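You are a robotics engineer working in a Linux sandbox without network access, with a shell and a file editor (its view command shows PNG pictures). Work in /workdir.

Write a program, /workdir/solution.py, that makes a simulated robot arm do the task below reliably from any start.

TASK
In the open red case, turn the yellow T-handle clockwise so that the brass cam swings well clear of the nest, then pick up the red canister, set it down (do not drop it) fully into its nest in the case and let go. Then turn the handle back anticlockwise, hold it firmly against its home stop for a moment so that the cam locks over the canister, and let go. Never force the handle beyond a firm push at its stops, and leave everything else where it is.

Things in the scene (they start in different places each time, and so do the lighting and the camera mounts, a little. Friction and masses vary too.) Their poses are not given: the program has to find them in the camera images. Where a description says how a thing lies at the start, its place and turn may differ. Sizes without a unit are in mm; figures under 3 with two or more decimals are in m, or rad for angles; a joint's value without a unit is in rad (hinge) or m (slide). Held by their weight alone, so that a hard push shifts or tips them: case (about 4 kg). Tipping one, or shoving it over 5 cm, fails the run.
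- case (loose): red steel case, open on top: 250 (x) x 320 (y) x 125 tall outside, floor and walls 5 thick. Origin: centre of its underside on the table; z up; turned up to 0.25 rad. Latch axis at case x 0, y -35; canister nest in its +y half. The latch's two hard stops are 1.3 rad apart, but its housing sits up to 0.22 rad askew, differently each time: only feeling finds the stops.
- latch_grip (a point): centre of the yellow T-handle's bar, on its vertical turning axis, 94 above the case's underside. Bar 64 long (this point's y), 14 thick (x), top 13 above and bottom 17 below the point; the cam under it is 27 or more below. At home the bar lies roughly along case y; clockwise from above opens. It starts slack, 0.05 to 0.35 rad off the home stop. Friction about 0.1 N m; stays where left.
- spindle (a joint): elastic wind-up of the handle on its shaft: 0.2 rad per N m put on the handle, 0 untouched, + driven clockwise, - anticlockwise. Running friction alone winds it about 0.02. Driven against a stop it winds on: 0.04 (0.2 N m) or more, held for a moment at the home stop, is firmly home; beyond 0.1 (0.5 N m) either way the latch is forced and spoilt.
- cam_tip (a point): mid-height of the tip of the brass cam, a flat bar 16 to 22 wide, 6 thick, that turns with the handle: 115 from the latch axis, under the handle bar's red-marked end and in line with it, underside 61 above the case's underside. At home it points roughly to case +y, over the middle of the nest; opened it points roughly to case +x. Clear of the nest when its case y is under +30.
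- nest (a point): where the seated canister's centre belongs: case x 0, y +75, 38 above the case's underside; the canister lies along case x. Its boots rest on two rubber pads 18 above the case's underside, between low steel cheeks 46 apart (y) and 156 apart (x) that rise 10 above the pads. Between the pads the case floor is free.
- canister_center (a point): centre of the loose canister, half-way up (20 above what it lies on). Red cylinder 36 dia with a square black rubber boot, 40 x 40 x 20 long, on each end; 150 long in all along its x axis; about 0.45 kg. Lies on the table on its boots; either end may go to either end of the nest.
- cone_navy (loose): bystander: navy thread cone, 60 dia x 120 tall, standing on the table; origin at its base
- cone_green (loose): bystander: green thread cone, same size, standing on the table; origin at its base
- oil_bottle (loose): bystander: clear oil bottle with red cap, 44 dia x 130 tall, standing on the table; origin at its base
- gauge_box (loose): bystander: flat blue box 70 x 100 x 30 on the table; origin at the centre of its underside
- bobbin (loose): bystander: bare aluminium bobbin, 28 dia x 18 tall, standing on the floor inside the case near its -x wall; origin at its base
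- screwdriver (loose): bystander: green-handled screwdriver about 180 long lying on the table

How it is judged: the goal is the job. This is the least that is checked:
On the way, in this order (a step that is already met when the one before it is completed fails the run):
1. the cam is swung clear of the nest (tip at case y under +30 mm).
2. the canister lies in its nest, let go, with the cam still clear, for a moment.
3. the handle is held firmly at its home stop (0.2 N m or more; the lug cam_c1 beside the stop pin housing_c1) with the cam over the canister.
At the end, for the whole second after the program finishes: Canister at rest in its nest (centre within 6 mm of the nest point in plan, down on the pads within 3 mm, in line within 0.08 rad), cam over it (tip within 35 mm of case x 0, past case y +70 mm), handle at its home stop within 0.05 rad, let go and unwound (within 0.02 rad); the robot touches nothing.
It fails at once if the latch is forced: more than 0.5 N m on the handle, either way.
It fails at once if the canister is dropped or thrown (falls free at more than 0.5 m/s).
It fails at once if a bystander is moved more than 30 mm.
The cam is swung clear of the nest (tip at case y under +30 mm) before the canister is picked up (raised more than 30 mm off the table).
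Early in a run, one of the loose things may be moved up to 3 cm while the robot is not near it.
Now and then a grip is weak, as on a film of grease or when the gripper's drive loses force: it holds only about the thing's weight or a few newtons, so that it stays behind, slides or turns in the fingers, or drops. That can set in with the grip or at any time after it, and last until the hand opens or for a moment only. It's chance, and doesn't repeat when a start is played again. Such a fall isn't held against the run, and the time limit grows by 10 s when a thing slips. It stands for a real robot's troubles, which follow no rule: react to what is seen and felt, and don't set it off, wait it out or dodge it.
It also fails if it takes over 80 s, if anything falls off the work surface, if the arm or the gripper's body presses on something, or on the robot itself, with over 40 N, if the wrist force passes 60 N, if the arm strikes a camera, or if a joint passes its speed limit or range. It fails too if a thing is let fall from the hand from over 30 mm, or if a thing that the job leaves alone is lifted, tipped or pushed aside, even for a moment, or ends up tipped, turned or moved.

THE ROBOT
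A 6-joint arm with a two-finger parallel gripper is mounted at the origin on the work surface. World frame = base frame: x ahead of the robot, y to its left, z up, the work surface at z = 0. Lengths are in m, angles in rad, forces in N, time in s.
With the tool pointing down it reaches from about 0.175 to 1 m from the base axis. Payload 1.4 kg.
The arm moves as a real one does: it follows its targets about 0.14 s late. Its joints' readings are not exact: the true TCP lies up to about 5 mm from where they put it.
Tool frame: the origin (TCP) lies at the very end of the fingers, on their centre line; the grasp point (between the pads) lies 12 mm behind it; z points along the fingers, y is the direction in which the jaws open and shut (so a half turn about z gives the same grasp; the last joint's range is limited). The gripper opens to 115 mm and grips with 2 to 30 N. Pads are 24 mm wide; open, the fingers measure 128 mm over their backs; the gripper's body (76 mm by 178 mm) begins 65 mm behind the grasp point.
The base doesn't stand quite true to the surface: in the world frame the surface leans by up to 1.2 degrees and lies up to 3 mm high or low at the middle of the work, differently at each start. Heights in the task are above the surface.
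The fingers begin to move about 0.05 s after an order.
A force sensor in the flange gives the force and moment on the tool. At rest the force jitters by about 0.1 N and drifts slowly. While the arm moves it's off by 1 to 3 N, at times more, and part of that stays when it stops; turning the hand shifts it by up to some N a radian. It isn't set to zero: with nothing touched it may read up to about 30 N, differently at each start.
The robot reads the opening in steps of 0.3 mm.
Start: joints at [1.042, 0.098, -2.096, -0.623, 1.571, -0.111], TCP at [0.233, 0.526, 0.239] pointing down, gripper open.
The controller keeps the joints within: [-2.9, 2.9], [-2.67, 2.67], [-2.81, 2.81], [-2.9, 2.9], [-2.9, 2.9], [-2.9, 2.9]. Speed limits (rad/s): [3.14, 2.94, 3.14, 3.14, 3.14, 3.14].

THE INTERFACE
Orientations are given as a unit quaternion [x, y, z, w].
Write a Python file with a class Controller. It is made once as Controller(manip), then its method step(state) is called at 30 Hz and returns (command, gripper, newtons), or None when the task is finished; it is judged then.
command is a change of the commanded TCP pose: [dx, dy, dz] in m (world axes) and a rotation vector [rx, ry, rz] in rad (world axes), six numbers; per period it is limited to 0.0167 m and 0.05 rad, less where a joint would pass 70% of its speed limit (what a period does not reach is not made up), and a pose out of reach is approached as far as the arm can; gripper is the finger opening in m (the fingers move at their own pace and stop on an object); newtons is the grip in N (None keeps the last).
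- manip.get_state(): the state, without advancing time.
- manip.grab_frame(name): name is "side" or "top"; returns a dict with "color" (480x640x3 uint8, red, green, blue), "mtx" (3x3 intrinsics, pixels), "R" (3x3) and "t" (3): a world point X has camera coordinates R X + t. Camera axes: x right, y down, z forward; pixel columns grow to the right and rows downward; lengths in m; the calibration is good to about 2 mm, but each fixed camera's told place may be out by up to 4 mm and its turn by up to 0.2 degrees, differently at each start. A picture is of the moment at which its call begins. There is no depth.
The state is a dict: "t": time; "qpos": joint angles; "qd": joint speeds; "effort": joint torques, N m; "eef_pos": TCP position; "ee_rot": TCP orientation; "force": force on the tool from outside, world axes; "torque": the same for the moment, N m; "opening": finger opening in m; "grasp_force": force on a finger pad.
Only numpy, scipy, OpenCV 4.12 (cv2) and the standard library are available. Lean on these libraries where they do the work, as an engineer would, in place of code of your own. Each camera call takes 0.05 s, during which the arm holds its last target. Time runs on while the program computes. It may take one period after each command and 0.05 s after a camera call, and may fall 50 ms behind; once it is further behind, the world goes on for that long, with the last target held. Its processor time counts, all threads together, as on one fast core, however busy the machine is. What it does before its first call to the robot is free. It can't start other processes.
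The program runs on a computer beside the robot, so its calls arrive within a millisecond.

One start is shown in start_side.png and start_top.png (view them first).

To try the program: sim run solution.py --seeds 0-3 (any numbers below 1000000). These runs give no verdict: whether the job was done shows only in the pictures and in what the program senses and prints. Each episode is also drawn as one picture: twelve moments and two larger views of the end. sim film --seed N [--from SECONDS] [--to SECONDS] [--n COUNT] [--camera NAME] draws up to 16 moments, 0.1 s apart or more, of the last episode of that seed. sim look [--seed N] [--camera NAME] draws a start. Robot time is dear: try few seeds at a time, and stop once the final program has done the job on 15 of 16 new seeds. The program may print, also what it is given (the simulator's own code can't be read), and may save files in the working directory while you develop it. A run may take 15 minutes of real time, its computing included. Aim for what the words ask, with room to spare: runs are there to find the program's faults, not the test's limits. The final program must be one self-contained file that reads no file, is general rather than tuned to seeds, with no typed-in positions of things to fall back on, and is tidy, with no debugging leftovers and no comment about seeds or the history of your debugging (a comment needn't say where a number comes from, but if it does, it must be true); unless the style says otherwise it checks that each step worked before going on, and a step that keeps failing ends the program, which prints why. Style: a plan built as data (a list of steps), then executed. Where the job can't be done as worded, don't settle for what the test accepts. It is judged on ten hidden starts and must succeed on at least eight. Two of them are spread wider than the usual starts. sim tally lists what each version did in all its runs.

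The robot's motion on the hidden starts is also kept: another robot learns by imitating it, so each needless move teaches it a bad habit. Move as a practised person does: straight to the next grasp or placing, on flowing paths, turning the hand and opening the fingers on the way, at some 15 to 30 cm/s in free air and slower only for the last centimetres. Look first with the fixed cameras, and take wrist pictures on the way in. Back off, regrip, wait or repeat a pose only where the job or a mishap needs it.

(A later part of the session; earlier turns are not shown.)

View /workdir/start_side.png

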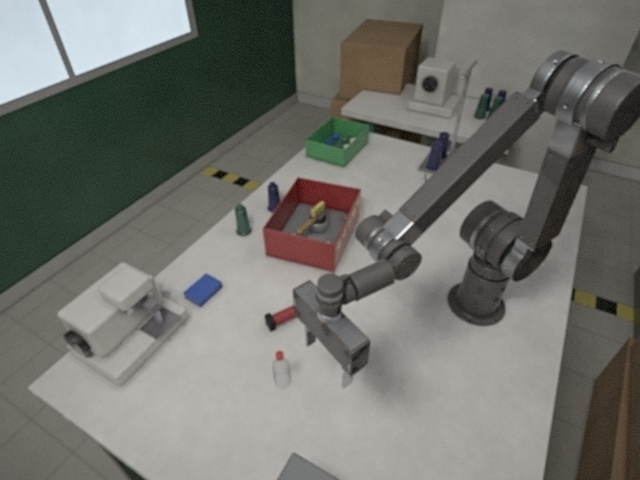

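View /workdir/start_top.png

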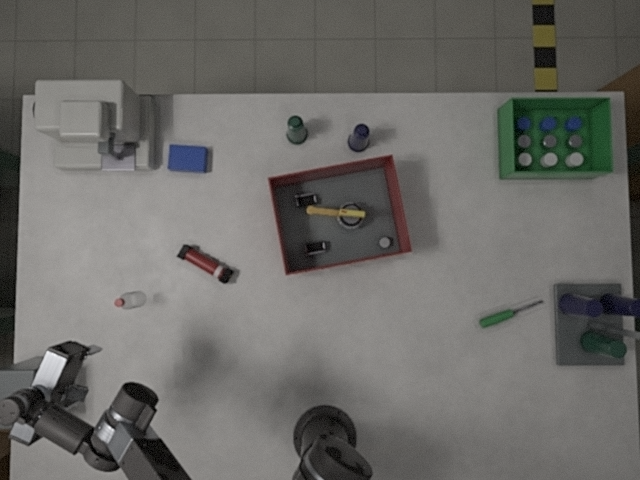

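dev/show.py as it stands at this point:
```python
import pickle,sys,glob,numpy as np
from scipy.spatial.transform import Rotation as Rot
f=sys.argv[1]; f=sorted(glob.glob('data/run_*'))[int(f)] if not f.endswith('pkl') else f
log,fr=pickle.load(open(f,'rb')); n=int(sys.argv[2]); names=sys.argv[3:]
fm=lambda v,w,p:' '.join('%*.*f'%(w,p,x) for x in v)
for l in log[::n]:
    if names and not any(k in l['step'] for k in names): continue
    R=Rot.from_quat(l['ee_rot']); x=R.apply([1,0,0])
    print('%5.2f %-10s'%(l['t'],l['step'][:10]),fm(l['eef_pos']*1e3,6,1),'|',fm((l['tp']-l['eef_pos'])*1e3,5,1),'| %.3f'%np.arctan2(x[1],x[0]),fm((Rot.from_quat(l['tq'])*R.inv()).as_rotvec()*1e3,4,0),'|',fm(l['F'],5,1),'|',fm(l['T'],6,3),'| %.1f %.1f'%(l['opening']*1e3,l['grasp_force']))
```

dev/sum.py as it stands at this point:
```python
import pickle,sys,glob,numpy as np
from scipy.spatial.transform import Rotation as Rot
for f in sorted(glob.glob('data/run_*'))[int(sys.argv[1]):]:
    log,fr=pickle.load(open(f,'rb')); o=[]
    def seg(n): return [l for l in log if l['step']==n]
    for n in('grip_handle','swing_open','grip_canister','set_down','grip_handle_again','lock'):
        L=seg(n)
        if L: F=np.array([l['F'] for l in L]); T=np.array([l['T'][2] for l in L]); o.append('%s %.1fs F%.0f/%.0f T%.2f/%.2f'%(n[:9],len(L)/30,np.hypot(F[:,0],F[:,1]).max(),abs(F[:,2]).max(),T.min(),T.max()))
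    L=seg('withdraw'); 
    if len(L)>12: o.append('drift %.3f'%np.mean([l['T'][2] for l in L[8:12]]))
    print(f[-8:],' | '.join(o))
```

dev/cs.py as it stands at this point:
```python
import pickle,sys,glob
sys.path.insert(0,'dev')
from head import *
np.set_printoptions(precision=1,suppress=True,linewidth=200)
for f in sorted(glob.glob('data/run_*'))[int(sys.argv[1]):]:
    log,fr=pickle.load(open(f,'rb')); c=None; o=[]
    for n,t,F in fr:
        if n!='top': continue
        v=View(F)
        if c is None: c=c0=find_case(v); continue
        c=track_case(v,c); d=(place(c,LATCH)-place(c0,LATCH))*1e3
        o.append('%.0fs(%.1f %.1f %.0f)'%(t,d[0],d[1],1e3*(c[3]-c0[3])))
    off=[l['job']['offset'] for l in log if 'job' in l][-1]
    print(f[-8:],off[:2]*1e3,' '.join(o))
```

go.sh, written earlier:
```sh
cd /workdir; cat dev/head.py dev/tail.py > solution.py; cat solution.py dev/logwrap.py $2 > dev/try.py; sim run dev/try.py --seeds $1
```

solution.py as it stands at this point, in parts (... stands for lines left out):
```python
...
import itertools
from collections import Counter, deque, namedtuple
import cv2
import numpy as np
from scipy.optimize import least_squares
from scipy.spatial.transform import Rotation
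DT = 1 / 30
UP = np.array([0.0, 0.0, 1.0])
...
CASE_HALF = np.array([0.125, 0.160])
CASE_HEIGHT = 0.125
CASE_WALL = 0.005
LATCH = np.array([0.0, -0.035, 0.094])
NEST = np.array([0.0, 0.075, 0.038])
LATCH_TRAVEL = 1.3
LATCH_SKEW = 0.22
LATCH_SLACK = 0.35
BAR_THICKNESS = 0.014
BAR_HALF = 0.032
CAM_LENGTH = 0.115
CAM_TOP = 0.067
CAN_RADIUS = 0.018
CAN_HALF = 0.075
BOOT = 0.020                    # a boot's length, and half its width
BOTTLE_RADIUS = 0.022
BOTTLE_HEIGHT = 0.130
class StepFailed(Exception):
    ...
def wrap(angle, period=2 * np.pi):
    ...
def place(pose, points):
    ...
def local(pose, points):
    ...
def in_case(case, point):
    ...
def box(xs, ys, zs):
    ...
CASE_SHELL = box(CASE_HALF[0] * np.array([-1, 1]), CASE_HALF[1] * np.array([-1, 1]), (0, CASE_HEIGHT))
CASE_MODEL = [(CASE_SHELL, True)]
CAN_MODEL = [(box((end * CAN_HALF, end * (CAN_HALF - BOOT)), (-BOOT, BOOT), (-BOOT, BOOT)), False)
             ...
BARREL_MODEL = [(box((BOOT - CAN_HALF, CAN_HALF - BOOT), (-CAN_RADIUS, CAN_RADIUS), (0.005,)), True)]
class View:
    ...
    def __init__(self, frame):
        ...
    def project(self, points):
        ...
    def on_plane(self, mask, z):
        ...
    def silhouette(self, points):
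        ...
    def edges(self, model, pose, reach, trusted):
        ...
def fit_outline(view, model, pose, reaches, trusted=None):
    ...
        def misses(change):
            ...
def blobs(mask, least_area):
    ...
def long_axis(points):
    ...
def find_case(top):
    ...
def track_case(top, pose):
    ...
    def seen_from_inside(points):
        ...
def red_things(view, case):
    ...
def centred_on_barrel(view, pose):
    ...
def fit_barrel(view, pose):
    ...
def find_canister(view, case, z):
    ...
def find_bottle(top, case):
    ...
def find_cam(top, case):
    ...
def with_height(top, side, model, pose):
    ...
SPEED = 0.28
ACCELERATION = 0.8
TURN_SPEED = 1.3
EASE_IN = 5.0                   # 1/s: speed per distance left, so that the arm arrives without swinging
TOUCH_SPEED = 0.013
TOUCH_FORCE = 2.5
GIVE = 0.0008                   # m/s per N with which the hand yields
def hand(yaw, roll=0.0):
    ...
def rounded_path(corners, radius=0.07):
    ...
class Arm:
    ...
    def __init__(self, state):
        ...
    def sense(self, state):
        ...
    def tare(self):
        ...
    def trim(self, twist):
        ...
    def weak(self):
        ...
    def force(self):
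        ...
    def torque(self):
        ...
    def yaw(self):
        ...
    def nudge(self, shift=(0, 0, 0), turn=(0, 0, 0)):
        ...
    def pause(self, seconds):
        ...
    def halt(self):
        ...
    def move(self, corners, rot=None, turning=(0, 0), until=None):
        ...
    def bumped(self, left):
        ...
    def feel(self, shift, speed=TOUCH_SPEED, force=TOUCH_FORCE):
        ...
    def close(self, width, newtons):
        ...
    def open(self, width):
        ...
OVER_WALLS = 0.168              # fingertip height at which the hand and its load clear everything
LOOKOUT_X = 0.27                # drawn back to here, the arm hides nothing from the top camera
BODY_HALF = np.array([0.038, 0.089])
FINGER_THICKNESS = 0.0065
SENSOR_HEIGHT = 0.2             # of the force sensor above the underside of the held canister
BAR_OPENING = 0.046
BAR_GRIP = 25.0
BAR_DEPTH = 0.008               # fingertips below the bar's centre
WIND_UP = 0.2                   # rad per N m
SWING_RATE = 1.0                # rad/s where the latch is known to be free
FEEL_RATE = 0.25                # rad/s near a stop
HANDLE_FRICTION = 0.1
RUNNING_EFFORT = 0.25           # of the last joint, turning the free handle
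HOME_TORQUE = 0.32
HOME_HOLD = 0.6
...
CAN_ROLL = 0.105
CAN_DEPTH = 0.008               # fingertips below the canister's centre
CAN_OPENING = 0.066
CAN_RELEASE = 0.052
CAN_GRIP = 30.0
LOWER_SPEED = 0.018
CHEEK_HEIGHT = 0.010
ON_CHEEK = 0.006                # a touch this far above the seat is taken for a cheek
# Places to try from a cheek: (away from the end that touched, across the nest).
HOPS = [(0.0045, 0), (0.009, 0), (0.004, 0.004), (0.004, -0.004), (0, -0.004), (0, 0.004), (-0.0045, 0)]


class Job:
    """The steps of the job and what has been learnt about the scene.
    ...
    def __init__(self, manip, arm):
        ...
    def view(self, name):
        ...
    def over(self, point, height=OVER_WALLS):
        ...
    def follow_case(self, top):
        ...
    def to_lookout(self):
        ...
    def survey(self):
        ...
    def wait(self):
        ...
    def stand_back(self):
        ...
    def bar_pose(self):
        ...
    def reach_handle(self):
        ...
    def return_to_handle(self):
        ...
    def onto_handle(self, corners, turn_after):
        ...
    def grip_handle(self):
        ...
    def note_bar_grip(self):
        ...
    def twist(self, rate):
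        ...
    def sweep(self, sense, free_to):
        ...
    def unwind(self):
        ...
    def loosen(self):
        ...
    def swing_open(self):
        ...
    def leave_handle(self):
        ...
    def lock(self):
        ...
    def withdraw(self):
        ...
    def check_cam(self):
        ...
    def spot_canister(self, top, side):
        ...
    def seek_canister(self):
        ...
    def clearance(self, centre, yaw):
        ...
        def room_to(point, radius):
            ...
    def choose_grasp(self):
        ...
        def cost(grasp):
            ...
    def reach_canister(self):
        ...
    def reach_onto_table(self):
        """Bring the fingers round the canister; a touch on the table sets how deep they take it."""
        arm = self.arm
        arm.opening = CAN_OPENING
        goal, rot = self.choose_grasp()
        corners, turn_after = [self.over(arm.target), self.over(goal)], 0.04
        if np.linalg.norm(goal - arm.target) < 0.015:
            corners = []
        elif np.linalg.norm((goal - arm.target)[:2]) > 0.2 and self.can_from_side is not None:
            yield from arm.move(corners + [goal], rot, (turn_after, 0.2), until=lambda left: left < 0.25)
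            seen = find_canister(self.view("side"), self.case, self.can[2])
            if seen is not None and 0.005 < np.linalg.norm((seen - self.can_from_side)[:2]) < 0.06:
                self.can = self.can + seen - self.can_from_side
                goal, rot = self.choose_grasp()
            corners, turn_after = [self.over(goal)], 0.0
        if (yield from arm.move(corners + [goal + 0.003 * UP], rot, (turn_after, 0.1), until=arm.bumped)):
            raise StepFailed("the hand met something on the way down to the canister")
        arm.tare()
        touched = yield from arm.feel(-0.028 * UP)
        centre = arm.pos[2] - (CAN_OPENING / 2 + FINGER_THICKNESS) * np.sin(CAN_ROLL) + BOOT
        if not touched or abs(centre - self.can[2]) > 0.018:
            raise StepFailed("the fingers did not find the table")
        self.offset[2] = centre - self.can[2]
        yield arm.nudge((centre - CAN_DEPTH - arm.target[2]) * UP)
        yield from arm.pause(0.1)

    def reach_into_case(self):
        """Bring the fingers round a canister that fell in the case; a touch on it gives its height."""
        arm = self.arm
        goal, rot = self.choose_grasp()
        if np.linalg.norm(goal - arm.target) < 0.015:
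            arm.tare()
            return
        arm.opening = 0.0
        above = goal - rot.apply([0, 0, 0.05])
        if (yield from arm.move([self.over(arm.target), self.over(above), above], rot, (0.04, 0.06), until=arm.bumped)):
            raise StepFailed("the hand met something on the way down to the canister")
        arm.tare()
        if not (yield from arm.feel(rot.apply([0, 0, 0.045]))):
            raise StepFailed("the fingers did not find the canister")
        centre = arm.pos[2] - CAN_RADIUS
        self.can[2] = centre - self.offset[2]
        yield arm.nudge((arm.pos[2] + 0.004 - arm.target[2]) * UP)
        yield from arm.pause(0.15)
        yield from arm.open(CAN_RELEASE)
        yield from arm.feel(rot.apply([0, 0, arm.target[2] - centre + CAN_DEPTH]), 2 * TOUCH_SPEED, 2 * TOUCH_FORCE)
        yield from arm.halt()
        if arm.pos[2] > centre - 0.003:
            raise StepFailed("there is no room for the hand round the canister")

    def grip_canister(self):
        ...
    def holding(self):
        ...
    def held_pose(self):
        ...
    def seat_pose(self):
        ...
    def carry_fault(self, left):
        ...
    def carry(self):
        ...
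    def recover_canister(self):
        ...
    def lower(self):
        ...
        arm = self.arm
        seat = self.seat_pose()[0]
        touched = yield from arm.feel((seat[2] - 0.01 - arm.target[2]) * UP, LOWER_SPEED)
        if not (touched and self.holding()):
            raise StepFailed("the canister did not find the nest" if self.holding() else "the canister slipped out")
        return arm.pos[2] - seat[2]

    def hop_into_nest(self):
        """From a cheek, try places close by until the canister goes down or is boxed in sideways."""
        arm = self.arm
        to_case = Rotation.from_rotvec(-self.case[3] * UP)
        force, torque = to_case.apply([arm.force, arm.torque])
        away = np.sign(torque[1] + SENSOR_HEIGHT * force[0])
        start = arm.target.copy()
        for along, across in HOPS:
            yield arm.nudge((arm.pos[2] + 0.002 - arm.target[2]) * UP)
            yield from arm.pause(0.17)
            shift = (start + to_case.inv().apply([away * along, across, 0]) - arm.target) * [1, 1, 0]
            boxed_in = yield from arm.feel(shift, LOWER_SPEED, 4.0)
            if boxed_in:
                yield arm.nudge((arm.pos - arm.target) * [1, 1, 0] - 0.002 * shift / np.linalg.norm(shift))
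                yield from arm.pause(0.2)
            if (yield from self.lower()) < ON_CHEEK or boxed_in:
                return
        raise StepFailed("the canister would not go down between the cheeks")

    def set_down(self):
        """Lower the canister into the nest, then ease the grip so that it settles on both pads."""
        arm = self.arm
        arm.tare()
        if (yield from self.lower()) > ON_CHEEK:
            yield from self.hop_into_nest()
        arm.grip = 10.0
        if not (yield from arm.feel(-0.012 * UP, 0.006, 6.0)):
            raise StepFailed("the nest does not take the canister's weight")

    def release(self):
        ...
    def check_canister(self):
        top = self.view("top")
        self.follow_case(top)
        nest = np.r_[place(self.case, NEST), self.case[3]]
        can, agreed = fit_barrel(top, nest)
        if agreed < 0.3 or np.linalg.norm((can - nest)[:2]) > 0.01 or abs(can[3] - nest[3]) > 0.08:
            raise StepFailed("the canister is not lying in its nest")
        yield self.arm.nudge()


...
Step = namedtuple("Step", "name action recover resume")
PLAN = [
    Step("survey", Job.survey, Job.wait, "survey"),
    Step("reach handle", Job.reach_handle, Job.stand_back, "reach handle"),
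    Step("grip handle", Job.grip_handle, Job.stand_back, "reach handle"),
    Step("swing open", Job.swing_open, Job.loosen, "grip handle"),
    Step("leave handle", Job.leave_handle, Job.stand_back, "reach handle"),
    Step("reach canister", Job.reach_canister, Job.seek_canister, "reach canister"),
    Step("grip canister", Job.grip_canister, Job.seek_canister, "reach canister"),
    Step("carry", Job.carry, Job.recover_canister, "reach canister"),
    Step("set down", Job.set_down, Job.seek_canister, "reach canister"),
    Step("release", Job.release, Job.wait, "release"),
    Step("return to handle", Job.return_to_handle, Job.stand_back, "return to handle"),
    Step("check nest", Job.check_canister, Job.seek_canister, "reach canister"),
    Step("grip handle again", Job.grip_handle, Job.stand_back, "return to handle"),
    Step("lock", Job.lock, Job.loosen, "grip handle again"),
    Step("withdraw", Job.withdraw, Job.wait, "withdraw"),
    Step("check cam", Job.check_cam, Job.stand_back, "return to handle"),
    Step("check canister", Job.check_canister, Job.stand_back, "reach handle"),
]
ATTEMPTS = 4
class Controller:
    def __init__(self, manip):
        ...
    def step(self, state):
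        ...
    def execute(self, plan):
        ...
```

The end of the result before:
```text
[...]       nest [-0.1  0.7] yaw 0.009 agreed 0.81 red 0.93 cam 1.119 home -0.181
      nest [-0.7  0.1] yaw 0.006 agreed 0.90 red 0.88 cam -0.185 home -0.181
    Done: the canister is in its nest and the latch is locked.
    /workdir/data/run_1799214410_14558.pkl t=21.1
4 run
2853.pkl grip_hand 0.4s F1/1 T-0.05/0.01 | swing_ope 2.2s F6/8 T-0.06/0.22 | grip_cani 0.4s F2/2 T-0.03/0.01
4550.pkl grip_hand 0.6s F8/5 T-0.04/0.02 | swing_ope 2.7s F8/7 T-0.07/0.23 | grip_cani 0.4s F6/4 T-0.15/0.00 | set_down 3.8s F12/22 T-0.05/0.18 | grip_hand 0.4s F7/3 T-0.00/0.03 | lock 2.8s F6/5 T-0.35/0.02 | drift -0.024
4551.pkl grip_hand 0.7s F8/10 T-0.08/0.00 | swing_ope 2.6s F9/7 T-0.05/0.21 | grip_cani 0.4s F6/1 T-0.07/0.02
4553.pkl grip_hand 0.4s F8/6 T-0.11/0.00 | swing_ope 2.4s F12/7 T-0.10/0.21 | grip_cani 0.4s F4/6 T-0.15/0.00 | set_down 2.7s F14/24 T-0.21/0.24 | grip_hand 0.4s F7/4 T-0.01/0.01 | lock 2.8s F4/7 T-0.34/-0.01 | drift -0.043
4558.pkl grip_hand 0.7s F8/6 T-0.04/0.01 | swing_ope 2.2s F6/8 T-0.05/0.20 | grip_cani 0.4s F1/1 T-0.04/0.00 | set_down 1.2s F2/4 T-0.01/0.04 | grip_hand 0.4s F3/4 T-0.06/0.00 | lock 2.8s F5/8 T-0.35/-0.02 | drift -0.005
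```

```bash
cd /workdir; sim film --seed 18 --from 13.2 --to 17.2 --n 12 --camera top; python3 dev/show.py data/run_1799214379_12853.pkl 5 | awk '($1>21&&$1<23)||($1>29&&$1<30.8)'; python3 - <<'E'
import pickle,numpy as np,sys
sys.path.insert(0,'.')
from solution import *
log,fr=pickle.load(open('data/run_1799214379_12853.pkl','rb'))
j=[l['job'] for l in log if 'job' in l][-1]; print(local(j['case'],j['can'][:3]),j['can'][3]-j['case'][3],j['case'],j['offset'],j['cam'])
E
```

```bash
cd /workdir; cp $(ls -t pics/part_*_18.png | head -1) dev/z.png
```

View /workdir/dev/z.png

```text
picture: /workdir/pics/part_1_18.png
21.10 reach_cani  362.4 -135.3   42.5 |  -0.5  -0.5  -3.3 | 0.375   -1    3    0 |  -0.3   0.7   0.4 |  0.004 -0.013  0.018 | 0.3 0.0
21.27 reach_cani  362.4 -135.1   40.4 |  -0.5  -0.5  -3.3 | 0.375   -1    3    0 |   0.6   0.3   0.7 |  0.019  0.004  0.006 | 0.3 0.0
21.43 reach_cani  362.3 -135.0   39.6 |  -0.5  -0.5   4.0 | 0.374   -0    3    1 |   1.5  -0.7   4.8 | -0.142 -0.214 -0.003 | 0.3 2.1
21.60 reach_cani  362.6 -135.1   44.8 |  -0.8  -0.5  -1.3 | 0.375    0    4    0 |  -0.2   0.0  -0.1 | -0.013 -0.003  0.012 | 4.0 0.0
21.77 reach_cani  362.4 -134.9   45.1 |  -0.6  -0.6  -1.5 | 0.375   -0    3    0 |  -0.4   0.7  -0.4 |  0.002  0.008  0.008 | 28.0 0.0
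21.93 reach_cani  362.3 -134.9   44.9 |  -0.6  -0.5  -3.1 | 0.375   -0    3    0 |  -0.1   0.7  -0.3 | -0.004  0.010  0.022 | 49.9 0.0
22.10 reach_cani  362.4 -134.8   43.3 |  -0.8  -0.1  -5.7 | 0.375   -0    3    0 |   0.1   0.1   0.3 |  0.003  0.002  0.012 | 51.9 0.0
22.27 reach_cani  361.9 -134.2   38.3 |  -0.5  -0.3  -5.0 | 0.375   -1    2    0 |   0.0   0.6  -0.0 |  0.004  0.003  0.009 | 51.9 0.0
22.43 reach_cani  361.7 -133.7   34.0 |  -0.4  -0.4  -5.0 | 0.375   -1    2    0 |   0.7   0.3   0.5 |  0.001 -0.001  0.012 | 51.9 0.0
22.60 reach_cani  361.6 -133.4   30.0 |  -0.5  -0.3  -5.2 | 0.375   -1    2    0 |  -0.1   0.4   0.5 | -0.007  0.007  0.016 | 51.9 0.0
22.77 reach_cani  362.3 -133.4   26.4 |   0.0   0.0   0.0 | 0.375    1    5   -0 |   4.7  -0.9   5.3 | -0.098 -0.175  0.063 | 51.9 0.0
22.93 reach_cani  362.6 -132.8   25.1 |   0.0  -0.7   4.7 | 0.375   -2    1    0 |   3.1  -0.9   0.6 | -0.077 -0.257  0.046 | 51.9 0.0
29.03 reach_cani  417.8 -112.4   40.4 |   0.1  -0.9   3.3 | 0.385   -2    1    0 |  -0.2   0.0  -1.0 |  0.019  0.055 -0.007 | 0.3 0.0
29.20 reach_cani  418.8 -112.8   45.2 |  -0.8  -0.5  -1.5 | 0.385    0    4    0 |  -0.4  -0.2  -0.4 | -0.001  0.008 -0.002 | 8.1 0.0
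29.37 reach_cani  418.5 -112.6   45.1 |  -0.5  -0.7  -1.4 | 0.385   -0    3    0 |  -0.5  -0.3  -0.3 | -0.002  0.016 -0.001 | 33.4 0.0
29.53 reach_cani  418.4 -112.6   45.0 |  -0.6  -0.5  -3.9 | 0.385   -1    3    0 |  -0.3  -0.5   0.1 | -0.001  0.008 -0.013 | 50.9 0.0
29.70 reach_cani  418.6 -112.5   42.7 |  -0.9  -0.1  -5.8 | 0.385   -0    4    0 |  -0.1  -0.4  -0.1 | -0.000  0.006  0.001 | 51.9 0.0
29.87 reach_cani  418.0 -111.9   37.6 |  -0.5  -0.3  -5.0 | 0.385   -1    2    0 |   0.3  -0.1   0.4 | -0.008  0.007  0.008 | 51.9 0.0
30.03 reach_cani  417.8 -111.5   33.4 |  -0.5  -0.3  -5.0 | 0.385   -1    2    0 |  -0.2  -0.0   0.3 |  0.002  0.018  0.004 | 51.9 0.0
30.20 reach_cani  417.7 -111.1   29.3 |  -0.5  -0.3  -5.2 | 0.385   -1    2    0 |  -0.5  -0.5   0.4 | -0.000  0.012 -0.003 | 51.9 0.0
30.37 reach_cani  417.4 -110.6   25.0 |  -0.4  -0.4  -5.2 | 0.385   -1    2    0 |  -0.1  -0.6   0.6 | -0.000  0.008 -0.011 | 51.9 0.0
30.53 reach_cani  417.3 -110.2   20.9 |   0.0   0.0   0.0 | 0.386   -0    3    0 |   0.5   0.3   5.2 | -0.314 -0.163  0.011 | 51.9 0.0
30.70 reach_cani  418.4 -110.3   20.5 |  -0.6  -0.2   4.0 | 0.385    1    4    0 |   0.1  -1.0   3.6 | -0.328 -0.107 -0.022 | 51.9 0.0
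[-0.0498721   0.02742183  0.02344729] -2.530231852144941 [ 0.43342446 -0.16112244  0.00068105 -0.23566931] [-8.58642576e-05 -1.80772954e-03 -2.50352802e-03] 1.1406211484271584
```

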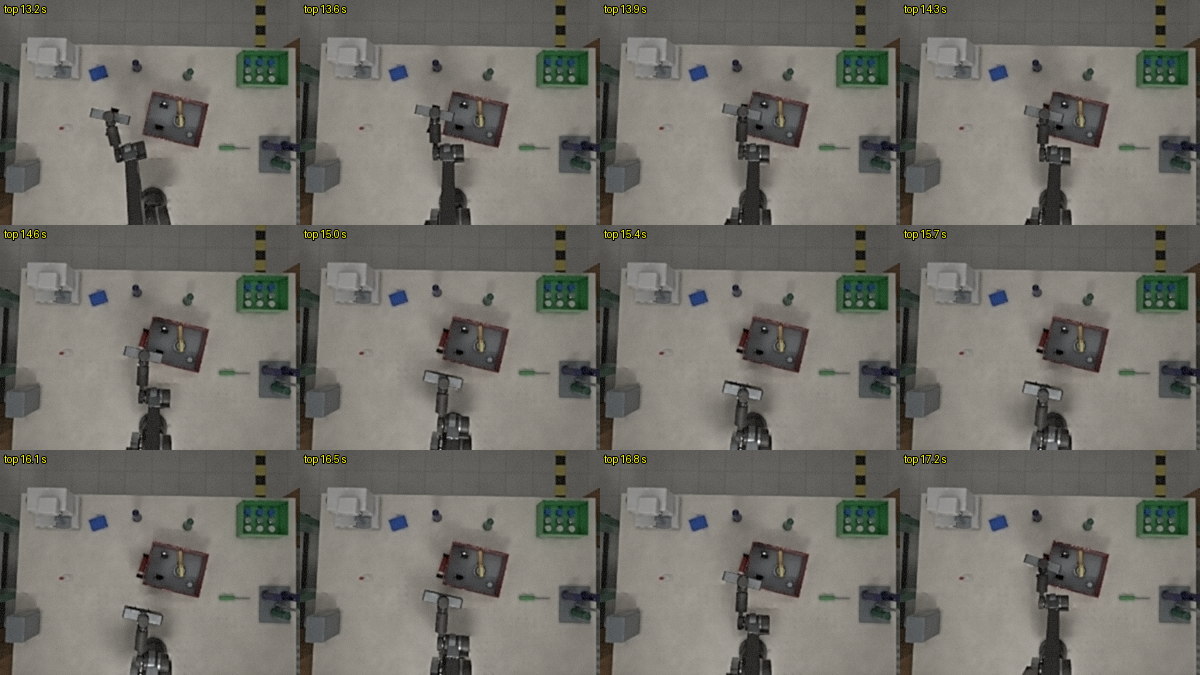

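```bash
cd /workdir; python3 - <<'E'
s=open('dev/tail.py').read()
def rep(a,b):
    global s
    assert s.count(a)==1,a
    s=s.replace(a,b)
rep('''        goal, rot = self.choose_grasp()
        corners, turn_after = [self.over(arm.target), self.over(goal)], 0.04
''','''        goal, rot = self.choose_grasp()
        room = self.clearance(self.grasp[1], self.grasp[0])
        if room < -0.025:
            raise StepFailed("there is no room for the hand round the canister")
        short = 0.003 if room > 0.003 else 0.045        # where room is tight, creep the last stretch
        corners, turn_after = [self.over(arm.target), self.over(goal)], 0.04
''')
rep("[goal + 0.003 * UP]","[goal + short * UP]")
rep("feel(-0.028 * UP)","feel(-(short + 0.025) * UP)")
rep("(can - nest)[:2]) > 0.01 ","(can - nest)[:2]) > 0.012 ")
rep('''        if (yield from arm.move([self.over(arm.target), self.over(above), above], rot, (0.04, 0.06), until=arm.bumped)):''','''        corners = [self.over(arm.target), self.over(above), above]
        if (yield from arm.move(corners, rot, (0.04, 0.06), until=arm.bumped)):''')
open('dev/tail.py','w').write(s)
E
rm -f data/ticket*; echo "dropy:0.22" > dev/faults.txt; bash dev/go.sh 18 dev/inject.py | grep -v drawn;  bash dev/go.sh 100-107 | grep -v drawn; python3 dev/sum.py -8; python3 dev/cs.py -8 | awk '{print $1,$(NF-2),$(NF-1),$NF}'
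```

```text
seed 18: ran (22.42 s, 0.23 s of it while the program computed)
  peaks (forces smoothed over 0.04 s; joint_speed as a share of its limit): {'wrist_N': 19.13, 'joint_speed': 0.39}
  printed:
    FAULT dropy:0.22
    16.8 s, carry: the canister slipped out
    18.9 s, reach canister: there is no room for the hand round the canister
    19.6 s, reach canister: there is no room for the hand round the canister
    20.2 s, reach canister: there is no room for the hand round the canister
    20.9 s, reach canister: there is no room for the hand round the canister
    Giving up: 'reach canister' failed 4 times.
    /workdir/data/run_1799214477_20386.pkl t=21.1
1 run
seed 100: ran (21.04 s, 0.11 s of it while the program computed)
  peaks (forces smoothed over 0.04 s; joint_speed as a share of its limit): {'wrist_N': 23.78, 'joint_speed': 0.44}
  printed:
      high -0.0 held [-1.4  0.  -6.1] off [-2.   3.3  6.4]
      nest [0.6 2.3] yaw 0.006 agreed 0.77 red 0.87 cam 1.143 home -0.157
      nest [0.5 1.2] yaw 0.014 agreed 0.92 red 0.82 cam -0.192 home -0.157
    Done: the canister is in its nest and the latch is locked.
    /workdir/data/run_1799214497_21723.pkl t=19.7
seed 101: ran (25.31 s, 0.11 s of it while the program computed)
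  peaks (forces smoothed over 0.04 s; joint_speed as a share of its limit): {'wrist_N': 21.92, 'joint_speed': 0.55}
  printed:
      high 6.0 held [ 0.4  0.  -7.3] off [-2.  -5.4 -2.7]
      high -3.1 held [ 0.4  0.  -7.3] off [-2.  -5.4 -2.7]
      nest [ 0.3 -2. ] yaw -0.003 agreed 0.96 red 0.94 cam 1.460 home 0.160
      nest [ 0.2 -2.4] yaw -0.008 agreed 0.90 red 0.85 cam 0.169 home 0.160
    Done: the canister is in its nest and the latch is locked.
    /workdir/data/run_1799214497_21725.pkl t=24.0
seed 102: ran (22.43 s, 0.17 s of it while the program computed)
  peaks (forces smoothed over 0.04 s; joint_speed as a share of its limit): {'wrist_N': 21.07, 'joint_speed': 0.32}
  printed:
      high 2.5 held [-1.2  0.  -6.2] off [-4.1 -6.6 -8.4]
      nest [ 2.6 -0.7] yaw -0.005 agreed 0.83 red 0.93 cam 1.311 home 0.011
      nest [ 2.6 -0.6] yaw -0.009 agreed 0.83 red 0.81 cam -0.004 home 0.011
    Done: the canister is in its nest and the latch is locked.
    /workdir/data/run_1799214497_21727.pkl t=21.1
seed 103: ran (23.37 s, 0.21 s of it while the program computed)
  peaks (forces smoothed over 0.04 s; joint_speed as a share of its limit): {'wrist_N': 19.27, 'joint_speed': 0.45}
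  printed:
      high -0.1 held [-0.3 -0.  -6.9] off [ -2.  -10.8  -0.7]
      nest [0.4 0.5] yaw -0.010 agreed 0.92 red 0.99 cam 1.096 home -0.204
      nest [0.4 0.3] yaw -0.001 agreed 0.73 red 0.88 cam -0.217 home -0.204
    Done: the canister is in its nest and the latch is locked.
    /workdir/data/run_1799214497_21729.pkl t=22.1
seed 104: ran (21.39 s, 0.16 s of it while the program computed)
  peaks (forces smoothed over 0.04 s; joint_speed as a share of its limit): {'wrist_N': 22.16, 'joint_speed': 0.32}
  printed:
      high 0.3 held [-0.4  0.  -7.3] off [-0.6 -4.4 -0.9]
      nest [ 0.9 -1.2] yaw 0.005 agreed 0.87 red 0.96 cam 1.454 home 0.154
      nest [ 0.7 -1.3] yaw 0.006 agreed 0.85 red 0.86 cam 0.140 home 0.154
    Done: the canister is in its nest and the latch is locked.
    /workdir/data/run_1799214516_23883.pkl t=20.1
seed 105: ran (25.15 s, 0.23 s of it while the program computed)
  peaks (forces smoothed over 0.04 s; joint_speed as a share of its limit): {'wrist_N': 22.88, 'joint_speed': 0.32}
  printed:
    11.8 s, carry: the grip on the canister is failing
      high 1.1 held [-0.9  0.  -6.7] off [-6.4 -8.5 -3.5]
      nest [4.3 2. ] yaw 0.003 agreed 0.79 red 0.95 cam 1.371 home 0.071
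      nest [4.8 1.8] yaw 0.003 agreed 0.81 red 0.79 cam 0.073 home 0.071
    Done: the canister is in its nest and the latch is locked.
    /workdir/data/run_1799214517_24075.pkl t=23.9
seed 106: ran (22.28 s, 0.12 s of it while the program computed)
  peaks (forces smoothed over 0.04 s; joint_speed as a share of its limit): {'wrist_N': 23.79, 'joint_speed': 0.55}
  printed:
      high -0.6 held [-0.5  0.  -6.4] off [-1.8  0.6 -0.6]
      nest [1.7 2.4] yaw -0.003 agreed 0.87 red 0.94 cam 1.149 home -0.151
      nest [1.6 2.3] yaw 0.011 agreed 0.81 red 0.83 cam -0.153 home -0.151
    Done: the canister is in its nest and the latch is locked.
    /workdir/data/run_1799214518_24148.pkl t=20.9
seed 107: ran (22.55 s, 0.05 s of it while the program computed)
  peaks (forces smoothed over 0.04 s; joint_speed as a share of its limit): {'wrist_N': 20.34, 'joint_speed': 0.32}
  printed:
      high -2.6 held [-1.5 -0.  -6.2] off [-5.2  2.5  9.2]
      nest [-2.6  1.2] yaw -0.003 agreed 0.83 red 0.96 cam 1.333 home 0.033
      nest [-2.6  1. ] yaw 0.005 agreed 0.77 red 0.85 cam 0.021 home 0.033
    Done: the canister is in its nest and the latch is locked.
    /workdir/data/run_1799214518_24150.pkl t=21.2
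8 run
1723.pkl grip_hand 0.7s F8/8 T-0.06/0.01 | swing_ope 2.1s F5/7 T-0.08/0.19 | grip_cani 0.4s F2/1 T-0.03/0.01 | set_down 1.2s F2/7 T-0.01/0.03 | grip_hand 0.4s F3/3 T-0.05/0.01 | lock 2.8s F5/8 T-0.35/-0.01 | drift -0.028
1725.pkl grip_hand 0.6s F9/10 T-0.00/0.03 | swing_ope 2.6s F10/7 T0.03/0.21 | grip_cani 0.4s F5/3 T-0.12/0.01 | set_down 2.2s F2/7 T-0.13/0.01 | grip_hand 0.4s F3/4 T-0.02/0.02 | lock 2.9s F11/7 T-0.35/-0.01 | drift -0.044
1727.pkl grip_hand 0.7s F9/10 T-0.10/0.00 | swing_ope 2.4s F9/8 T-0.05/0.23 | grip_cani 0.4s F3/1 T-0.15/0.00 | set_down 1.1s F9/15 T-0.01/0.02 | grip_hand 0.4s F7/3 T-0.01/0.01 | lock 2.8s F4/7 T-0.35/-0.00 | drift -0.027
1729.pkl grip_hand 0.7s F8/7 T-0.10/0.01 | swing_ope 2.0s F7/7 T-0.03/0.24 | grip_cani 0.4s F2/1 T-0.03/0.01 | set_down 1.2s F4/9 T-0.03/0.02 | grip_hand 0.4s F3/4 T-0.01/0.02 | lock 2.9s F7/7 T-0.36/0.02 | drift -0.019
3883.pkl grip_hand 0.5s F6/6 T-0.07/0.00 | swing_ope 2.1s F9/7 T-0.10/0.19 | grip_cani 0.4s F3/2 T-0.05/0.01 | set_down 1.1s F10/18 T-0.00/0.21 | grip_hand 0.4s F2/5 T-0.02/0.01 | lock 2.9s F4/8 T-0.34/-0.00 | drift -0.020
4075.pkl grip_hand 0.7s F8/6 T-0.08/0.02 | swing_ope 2.6s F8/8 T-0.01/0.23 | grip_cani 0.8s F6/1 T-0.06/0.02 | set_down 1.1s F8/15 T-0.01/0.09 | grip_hand 0.4s F5/3 T-0.01/0.01 | lock 2.9s F5/8 T-0.35/-0.00 | drift -0.003
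4148.pkl grip_hand 0.7s F7/8 T-0.02/0.00 | swing_ope 2.2s F3/3 T-0.02/0.22 | grip_cani 0.4s F6/1 T-0.08/0.00 | set_down 1.2s F2/3 T-0.01/0.04 | grip_hand 0.4s F2/3 T-0.02/0.01 | lock 2.9s F3/7 T-0.35/0.01 | drift -0.018
4150.pkl grip_hand 0.7s F6/6 T-0.07/0.01 | swing_ope 2.9s F5/7 T-0.08/0.21 | grip_cani 0.4s F2/6 T-0.01/0.02 | set_down 1.3s F9/17 T-0.02/0.13 | grip_hand 0.4s F3/3 T-0.06/0.02 | lock 2.8s F4/8 T-0.34/-0.03 | drift -0.021
1723.pkl 20s(0.2 -0.8 4)
1725.pkl 24s(0.1 -0.2 2)
1727.pkl 21s(-0.7 0.2 -0)
1729.pkl 22s(-3.6 0.8 -8)
3883.pkl 20s(-1.1 0.0 -3)
4075.pkl 24s(-1.1 1.3 -7)
4148.pkl 21s(0.9 0.1 2)
4150.pkl 21s(-0.0 -0.1 -1)
```

```bash
cd /workdir; python3 - <<'E'
s=open('dev/tail.py').read()
def rep(a,b):
    global s
    assert s.count(a)==1,a
    s=s.replace(a,b)
rep("ON_CHEEK = 0.006 ","ON_CHEEK = 0.004 ")
rep("is taken for a cheek","may be a cheek")
rep("def hop_into_nest(self):","def hop_into_nest(self, first_touch):")
rep("(yield from self.lower()) < ON_CHEEK or boxed_in","(yield from self.lower()) < first_touch - CHEEK_HEIGHT / 2 or boxed_in")
rep('''        if (yield from self.lower()) > ON_CHEEK:
            yield from self.hop_into_nest()''','''        touch = yield from self.lower()
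        if touch > ON_CHEEK:
            yield from self.hop_into_nest(touch)''')
open('dev/tail.py','w').write(s)
E
cat dev/head.py dev/tail.py > solution.py; awk 'length>120' solution.py; sed -n 352,625p solution.py; sim run solution.py --seeds 200-215; sim tally | tail -3
```

```text
        return np.arctan2(x[1], x[0])

    def nudge(self, shift=(0, 0, 0), turn=(0, 0, 0)):
        """One period's command."""
        self.target = self.target + shift
        self.target_rot = Rotation.from_rotvec(turn) * self.target_rot
        self.speed = np.linalg.norm(shift) / DT
        return np.r_[shift, turn].astype(float), self.opening, self.grip

    def pause(self, seconds):
        for _ in range(round(seconds / DT)):
            yield self.nudge()

    def halt(self):
        """Bring the target, which runs ahead of a moving arm, back to where the arm is."""
        back = self.pos - self.target
        periods = int(np.linalg.norm(back) / 0.014) + 1
        for _ in range(periods):
            yield self.nudge(back / periods)
        self.speed = 0.0

    def move(self, corners, rot=None, turning=(0, 0), until=None):
        """Flow through the corners to the last one.

        The hand turns to `rot` on the way, but not within the `turning` distances of the
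        path's start and end.  If `until(distance left)` answers, the move ends with that answer.
        """
        s, points = rounded_path([self.target] + list(corners))
        ds, start_rot = s[1], self.target_rot
        turn = np.zeros(3) if rot is None else (rot * start_rot.inv()).as_rotvec()
        first, last = np.array(turning) * min(1, 0.8 * s[-1] / max(sum(turning), 1e-9))
        u = np.clip((s - first) / (s[-1] - first - last), 0, 1)
        turned = u * u * (3 - 2 * u)
        bend = np.linalg.norm(np.gradient(np.gradient(points, ds, axis=0), ds, axis=0), axis=1)
        v = np.min([np.sqrt(1.5 * ACCELERATION / (bend + 1e-6)),
                    TURN_SPEED / (np.linalg.norm(turn) * np.gradient(turned, ds) + 1e-6),
                    2 * TOUCH_SPEED + EASE_IN * (s[-1] - s)], axis=0).clip(max=SPEED)
        v[0] = min(self.speed, v[0])
        gain = 2 * ACCELERATION * s
        v = np.sqrt(np.minimum(np.minimum.accumulate(v ** 2 - gain) + gain,
                               np.minimum.accumulate((v ** 2 + gain)[::-1])[::-1] - gain).clip(min=0))
        times = np.r_[0, np.cumsum(2 * ds / (v[1:] + v[:-1] + 1e-9))]
        for t in np.arange(DT, times[-1] + DT, DT):
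            point = np.array([np.interp(t, times, axis) for axis in points.T])
            pointing = Rotation.from_rotvec(np.interp(t, times, turned) * turn) * start_rot
            yield self.nudge(point - self.target, (pointing * self.target_rot.inv()).as_rotvec())
            answer = until and until(s[-1] - np.interp(t, times, s))
            if answer:
                return answer
        return None

    def bumped(self, left):
        """For `until`: has the hand run into something over the last stretch of a descent?"""
        if left > 0.11:
            self.tare()
        return self.force[2] > 12

    def feel(self, shift, speed=TOUCH_SPEED, force=TOUCH_FORCE):
        """Creep by `shift`; returns True as soon as something pushes back."""
        length = np.linalg.norm(shift)
        periods = int(length / (speed * DT)) + 1
        for i in range(periods + 4):
            yield self.nudge(shift / periods * (i < periods))
            if -self.force @ shift > force * length:
                return True
        return False

    def close(self, width, newtons):
        """Close gently on a thing of known width, centre the hand on it, then squeeze.

        Returns whether the thing is between the fingers.
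        """
        self.opening, self.grip = 0.0, 3.0
        steady = 0
        for _ in range(75):
            jaw = self.rot.apply([0, 1, 0]) * [1, 1, 0]
            push, gap = self.force @ jaw, max(self.state["opening"] - width, 0) / 2
            yield self.nudge(jaw * DT * (0.5 * GIVE * push + 3.5 * gap * np.sign(push) * (abs(push) > 2.5)))
            if self.state["opening"] < width + 0.002:
                self.grip = newtons
                steady += 1
                if steady >= 4:
                    break
        return abs(self.state["opening"] - width) < 0.002

    def open(self, width):
        self.opening, self.grip = width, 10.0
        for _ in range(45):
            yield self.nudge()
            if self.state["opening"] > width - 0.008:
                return
        raise StepFailed("the fingers did not open")


# ---------------------------------------------------------------- the job

OVER_WALLS = 0.168              # fingertip height at which the hand and its load clear everything
LOOKOUT_X = 0.27                # drawn back to here, the arm hides nothing from the top camera
BODY_HALF = np.array([0.038, 0.089])
FINGER_THICKNESS = 0.0065
SENSOR_HEIGHT = 0.2             # of the force sensor above the underside of the held canister

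BAR_OPENING = 0.046
BAR_GRIP = 25.0
BAR_DEPTH = 0.008               # fingertips below the bar's centre
WIND_UP = 0.2                   # rad per N m
SWING_RATE = 1.0                # rad/s where the latch is known to be free
FEEL_RATE = 0.25                # rad/s near a stop
HANDLE_FRICTION = 0.1
RUNNING_EFFORT = 0.25           # of the last joint, turning the free handle
HOME_TORQUE = 0.32
HOME_HOLD = 0.6

# At the nest the gripper's body has to stay above both the wall on one side and the handle on
# the other.  That takes a slight roll towards the handle and a grip near the fingertips.
CAN_ROLL = 0.105
CAN_DEPTH = 0.008               # fingertips below the canister's centre
CAN_OPENING = 0.066
CAN_RELEASE = 0.052
CAN_GRIP = 30.0
LOWER_SPEED = 0.018
CHEEK_HEIGHT = 0.010
ON_CHEEK = 0.004                # a touch this far above the seat may be a cheek
# Places to try from a cheek: (away from the end that touched, across the nest).
HOPS = [(0.0045, 0), (0.009, 0), (0.004, 0.004), (0.004, -0.004), (0, -0.004), (0, 0.004), (-0.0045, 0)]


class Job:
    """The steps of the job and what has been learnt about the scene.

    Things are kept where the top camera sees them; adding `offset`, found by touch, gives the
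    arm's position for them.  Latch angles are clockwise from the case's +y.
    """

    def __init__(self, manip, arm):
        self.manip, self.arm = manip, arm
        self.offset = np.zeros(3)
        self.case = self.can = self.can_from_side = self.bottle = None
        self.cam = None
        self.free_to = None         # the latch opens at least this far
        self.open_stop = None
        self.bar_grips = []         # (top view, hand position, jaw direction) with the bar in hand
        self.grasp = None           # (hand's yaw, point on the canister's axis)
        self.blocked_grasps = []
        self.held = None            # the canister's centre in the tool frame

    def view(self, name):
        return View(self.manip.grab_frame(name))

    def over(self, point, height=OVER_WALLS):
        return np.r_[point[:2], self.case[2] + self.offset[2] + height]

    def follow_case(self, top):
        """Take up a new pose for the case if it has been moved."""
        case = track_case(top, self.case)
        if np.linalg.norm((case - self.case) * [1, 1, 0, 0.15]) > 0.0015:
            self.case = case

    def to_lookout(self):
        here = self.over(self.arm.target)
        yield from self.arm.move([here, np.r_[LOOKOUT_X, here[1:]]])
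        yield from self.arm.pause(0.2)

    def survey(self):
        top = self.view("top")
        self.case = find_case(top) if self.case is None else track_case(top, self.case)
        self.cam = find_cam(top, self.case)
        if self.free_to is None:
            self.free_to = max(self.cam - LATCH_SLACK, -LATCH_SKEW) + LATCH_TRAVEL - 0.05
        yield self.arm.nudge()

    def wait(self):
        yield from self.arm.pause(0.3)

    def stand_back(self):
        """Take the empty hand out of the view and look at the case afresh."""
        yield from self.arm.halt()
        yield from self.arm.open(BAR_OPENING)
        yield from self.to_lookout()
        yield from self.survey()

    # ---- the handle

    def bar_pose(self):
        return place(self.case, LATCH) + self.offset - BAR_DEPTH * UP, hand(self.case[3] + np.pi / 2 - self.cam)

    def reach_handle(self):
        """Head for the handle, and look on the way whether the case has been moved."""
        arm = self.arm
        arm.opening = BAR_OPENING
        goal, rot = self.bar_pose()
        yield from arm.move([self.over(goal), goal], rot, (0, 0.2), until=lambda left: left < 0.2)
        self.follow_case(self.view("top"))
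        yield from self.onto_handle([self.over(self.bar_pose()[0])], 0.0)

    def return_to_handle(self):
        above = self.over(self.bar_pose()[0], LATCH[2] + 0.05)
        yield from self.onto_handle([np.r_[self.arm.target[:2], max(self.arm.target[2], above[2])], above], 0.05)

    def onto_handle(self, corners, turn_after):
        arm = self.arm
        goal, rot = self.bar_pose()
        if (yield from arm.move(corners + [goal], rot, (turn_after, 0.04), until=arm.bumped)):
            raise StepFailed("the hand met something on the way down to the handle")

    def grip_handle(self):
        self.arm.tare()
        if not (yield from self.arm.close(BAR_THICKNESS, BAR_GRIP)):
            raise StepFailed("the handle's bar is not between the fingers")

    def note_bar_grip(self):
        top = self.view("top")
        self.bar_grips.append((top, self.arm.pos[:2], self.arm.rot.apply([0, 1, 0])[:2]))
        return top

    def twist(self, rate):
        """One period of turning the handle (clockwise positive), yielding to its axis.

        The sideways force reading drifts as the hand turns, so the hand yields to it no faster
        than a grip off the axis could call for.
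        """
        arm = self.arm
        most = 0.001 + abs(rate) * (0.008 if self.open_stop is None else 0.002)
        give = np.r_[np.clip(GIVE * arm.force[:2], -most, most), 0.5 * GIVE * arm.force[2]]
        yield arm.nudge(give * DT, -rate * DT * UP)
        if arm.weak or arm.state["opening"] > BAR_THICKNESS + 0.0018:
            raise StepFailed("the grip on the handle is failing")
        self.cam = wrap(self.case[3] + np.pi / 2 - arm.yaw) - WIND_UP * arm.torque[2]

    def sweep(self, sense, free_to):
        """Turn briskly as far as is known to be free, then slowly until a stop is felt.

        The stop shows as a rise in the last joint's effort, which unlike the wrist sensor does
        not drift with the turn.  The sensor is kept trimmed to it, for use once the joint stands.
        """
        arm = self.arm
        free, turned, rate, efforts = sense * (free_to - self.cam), 0.0, 0.0, []
        while turned < LATCH_TRAVEL + 0.3:
            rate = min(rate + 4 * DT, SWING_RATE, FEEL_RATE + 4 * max(free - turned, 0))
            yield from self.twist(sense * rate)
            turned += rate * DT
            effort = sense * arm.state["effort"][5]
            running, rise = RUNNING_EFFORT, 0.17
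            if len(efforts) >= 8:
                running, rise = np.median(efforts[-12:-3]), 0.05 if turned > free else 0.1
            if turned > 0.12:
                efforts.append(effort)
                arm.trim(sense * (HANDLE_FRICTION + effort - running))
            if effort > running + rise or (not efforts and sense * arm.torque[2] > 2 * HANDLE_FRICTION):
                return
        raise StepFailed("the handle met no stop")

    def unwind(self):
        """Turn the hand to where the handle rests when let go."""
        arm = self.arm
        back = (self.bar_pose()[1] * arm.target_rot.inv()).as_rotvec()[2]
        periods = max(int(abs(back) / 0.04) + 1, 2)
        for _ in range(periods):
            yield arm.nudge(turn=back / periods * UP)
        yield from arm.pause(0.13)

    def loosen(self):
        """Let go of the bar, ready to take it again."""
        yield from self.unwind()
        yield from self.arm.open(BAR_OPENING - 0.012)
        yield from self.arm.pause(0.2)

    def swing_open(self):
        self.note_bar_grip()
        yield from self.sweep(1, self.free_to)
        if LATCH[1] + CAM_LENGTH * np.cos(self.cam) > 0.028:
            raise StepFailed("the cam stopped short of clearing the nest")
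        self.open_stop, self.free_to = self.cam, self.cam - 0.05
        yield from self.unwind()
seed 200: ran (21.03 s)
  peaks (forces smoothed over 0.04 s; joint_speed as a share of its limit): {'wrist_N': 21.87, 'joint_speed': 0.43}
  printed:
    Done: the canister is in its nest and the latch is locked.
seed 201: ran (22.53 s)
  peaks (forces smoothed over 0.04 s; joint_speed as a share of its limit): {'wrist_N': 21.2, 'joint_speed': 0.46}
  printed:
    Done: the canister is in its nest and the latch is locked.
seed 202: ran (23.0 s)
  peaks (forces smoothed over 0.04 s; joint_speed as a share of its limit): {'wrist_N': 21.18, 'joint_speed': 0.32}
  printed:
    Done: the canister is in its nest and the latch is locked.
seed 203: ran (24.1 s)
  peaks (forces smoothed over 0.04 s; joint_speed as a share of its limit): {'wrist_N': 18.74, 'joint_speed': 0.57}
  printed:
    Done: the canister is in its nest and the latch is locked.
seed 204: ran (22.2 s)
  peaks (forces smoothed over 0.04 s; joint_speed as a share of its limit): {'wrist_N': 19.01, 'joint_speed': 0.32}
  printed:
    Done: the canister is in its nest and the latch is locked.
seed 205: ran (22.4 s)
  peaks (forces smoothed over 0.04 s; joint_speed as a share of its limit): {'wrist_N': 21.25, 'joint_speed': 0.45}
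  printed:
    Done: the canister is in its nest and the latch is locked.
seed 206: ran (23.78 s, 0.05 s of it while the program computed)
  peaks (forces smoothed over 0.04 s; joint_speed as a share of its limit): {'wrist_N': 23.41, 'joint_speed': 0.32}
  printed:
    Done: the canister is in its nest and the latch is locked.
seed 207: ran (21.43 s)
  peaks (forces smoothed over 0.04 s; joint_speed as a share of its limit): {'wrist_N': 17.49, 'joint_speed': 0.46}
  printed:
    Done: the canister is in its nest and the latch is locked.
seed 208: ran (21.35 s, 0.05 s of it while the program computed)
  peaks (forces smoothed over 0.04 s; joint_speed as a share of its limit): {'wrist_N': 21.46, 'joint_speed': 0.31}
  printed:
    Done: the canister is in its nest and the latch is locked.
seed 209: ran (22.17 s)
  peaks (forces smoothed over 0.04 s; joint_speed as a share of its limit): {'wrist_N': 16.53, 'joint_speed': 0.31}
  printed:
    Done: the canister is in its nest and the latch is locked.
seed 210: ran (23.22 s, 0.05 s of it while the program computed)
  peaks (forces smoothed over 0.04 s; joint_speed as a share of its limit): {'wrist_N': 25.61, 'joint_speed': 0.45}
  printed:
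    Done: the canister is in its nest and the latch is locked.
seed 211: ran (22.0 s)
  peaks (forces smoothed over 0.04 s; joint_speed as a share of its limit): {'wrist_N': 19.34, 'joint_speed': 0.32}
  printed:
    Done: the canister is in its nest and the latch is locked.
seed 212: ran (21.88 s, 0.05 s of it while the program computed)
  peaks (forces smoothed over 0.04 s; joint_speed as a share of its limit): {'wrist_N': 27.87, 'joint_speed': 0.31}
  printed:
    Done: the canister is in its nest and the latch is locked.
seed 213: ran (24.0 s)
  peaks (forces smoothed over 0.04 s; joint_speed as a share of its limit): {'wrist_N': 18.96, 'joint_speed': 0.41}
  printed:
    Done: the canister is in its nest and the latch is locked.
seed 214: ran (27.85 s)
  peaks (forces smoothed over 0.04 s; joint_speed as a share of its limit): {'wrist_N': 22.0, 'joint_speed': 0.32}
  printed:
    11.2 s, carry: the canister slipped out
    Done: the canister is in its nest and the latch is locked.
seed 215: ran (22.27 s)
  peaks (forces smoothed over 0.04 s; joint_speed as a share of its limit): {'wrist_N': 22.58, 'joint_speed': 0.38}
  printed:
    Done: the canister is in its nest and the latch is locked.
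seed 200 drawn, picture: /workdir/pics/film_72_200.png
seed 201 drawn, picture: /workdir/pics/film_72_201.png
seed 202 drawn, picture: /workdir/pics/film_72_202.png
seed 203 drawn, picture: /workdir/pics/film_72_203.png
seed 204 drawn, picture: /workdir/pics/film_72_204.png
seed 205 drawn, picture: /workdir/pics/film_72_205.png
seed 206 drawn, picture: /workdir/pics/film_72_206.png
seed 207 drawn, picture: /workdir/pics/film_72_207.png
seed 208 drawn, picture: /workdir/pics/film_72_208.png
seed 209 drawn, picture: /workdir/pics/film_72_209.png
seed 210 drawn, picture: /workdir/pics/film_72_210.png
seed 211 drawn, picture: /workdir/pics/film_72_211.png
seed 212 drawn, picture: /workdir/pics/film_72_212.png
seed 213 drawn, picture: /workdir/pics/film_72_213.png
seed 214 drawn, picture: /workdir/pics/film_72_214.png
seed 215 drawn, picture: /workdir/pics/film_72_215.png
16 run
version 10, dev/try.py: 1 runs, on seeds 18; peak wrist force 19 N, highest fall 101 mm, largest shift of a thing to be left alone 1 mm
version 11, dev/try.py: 8 runs, on seeds 100-107; peak wrist force 24 N, highest fall 0 mm, largest shift of a thing to be left alone 5 mm
version 12, solution.py as it stands: 16 runs, on seeds 200-215; peak wrist force 28 N, highest fall 0 mm, largest shift of a thing to be left alone 6 mm
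```

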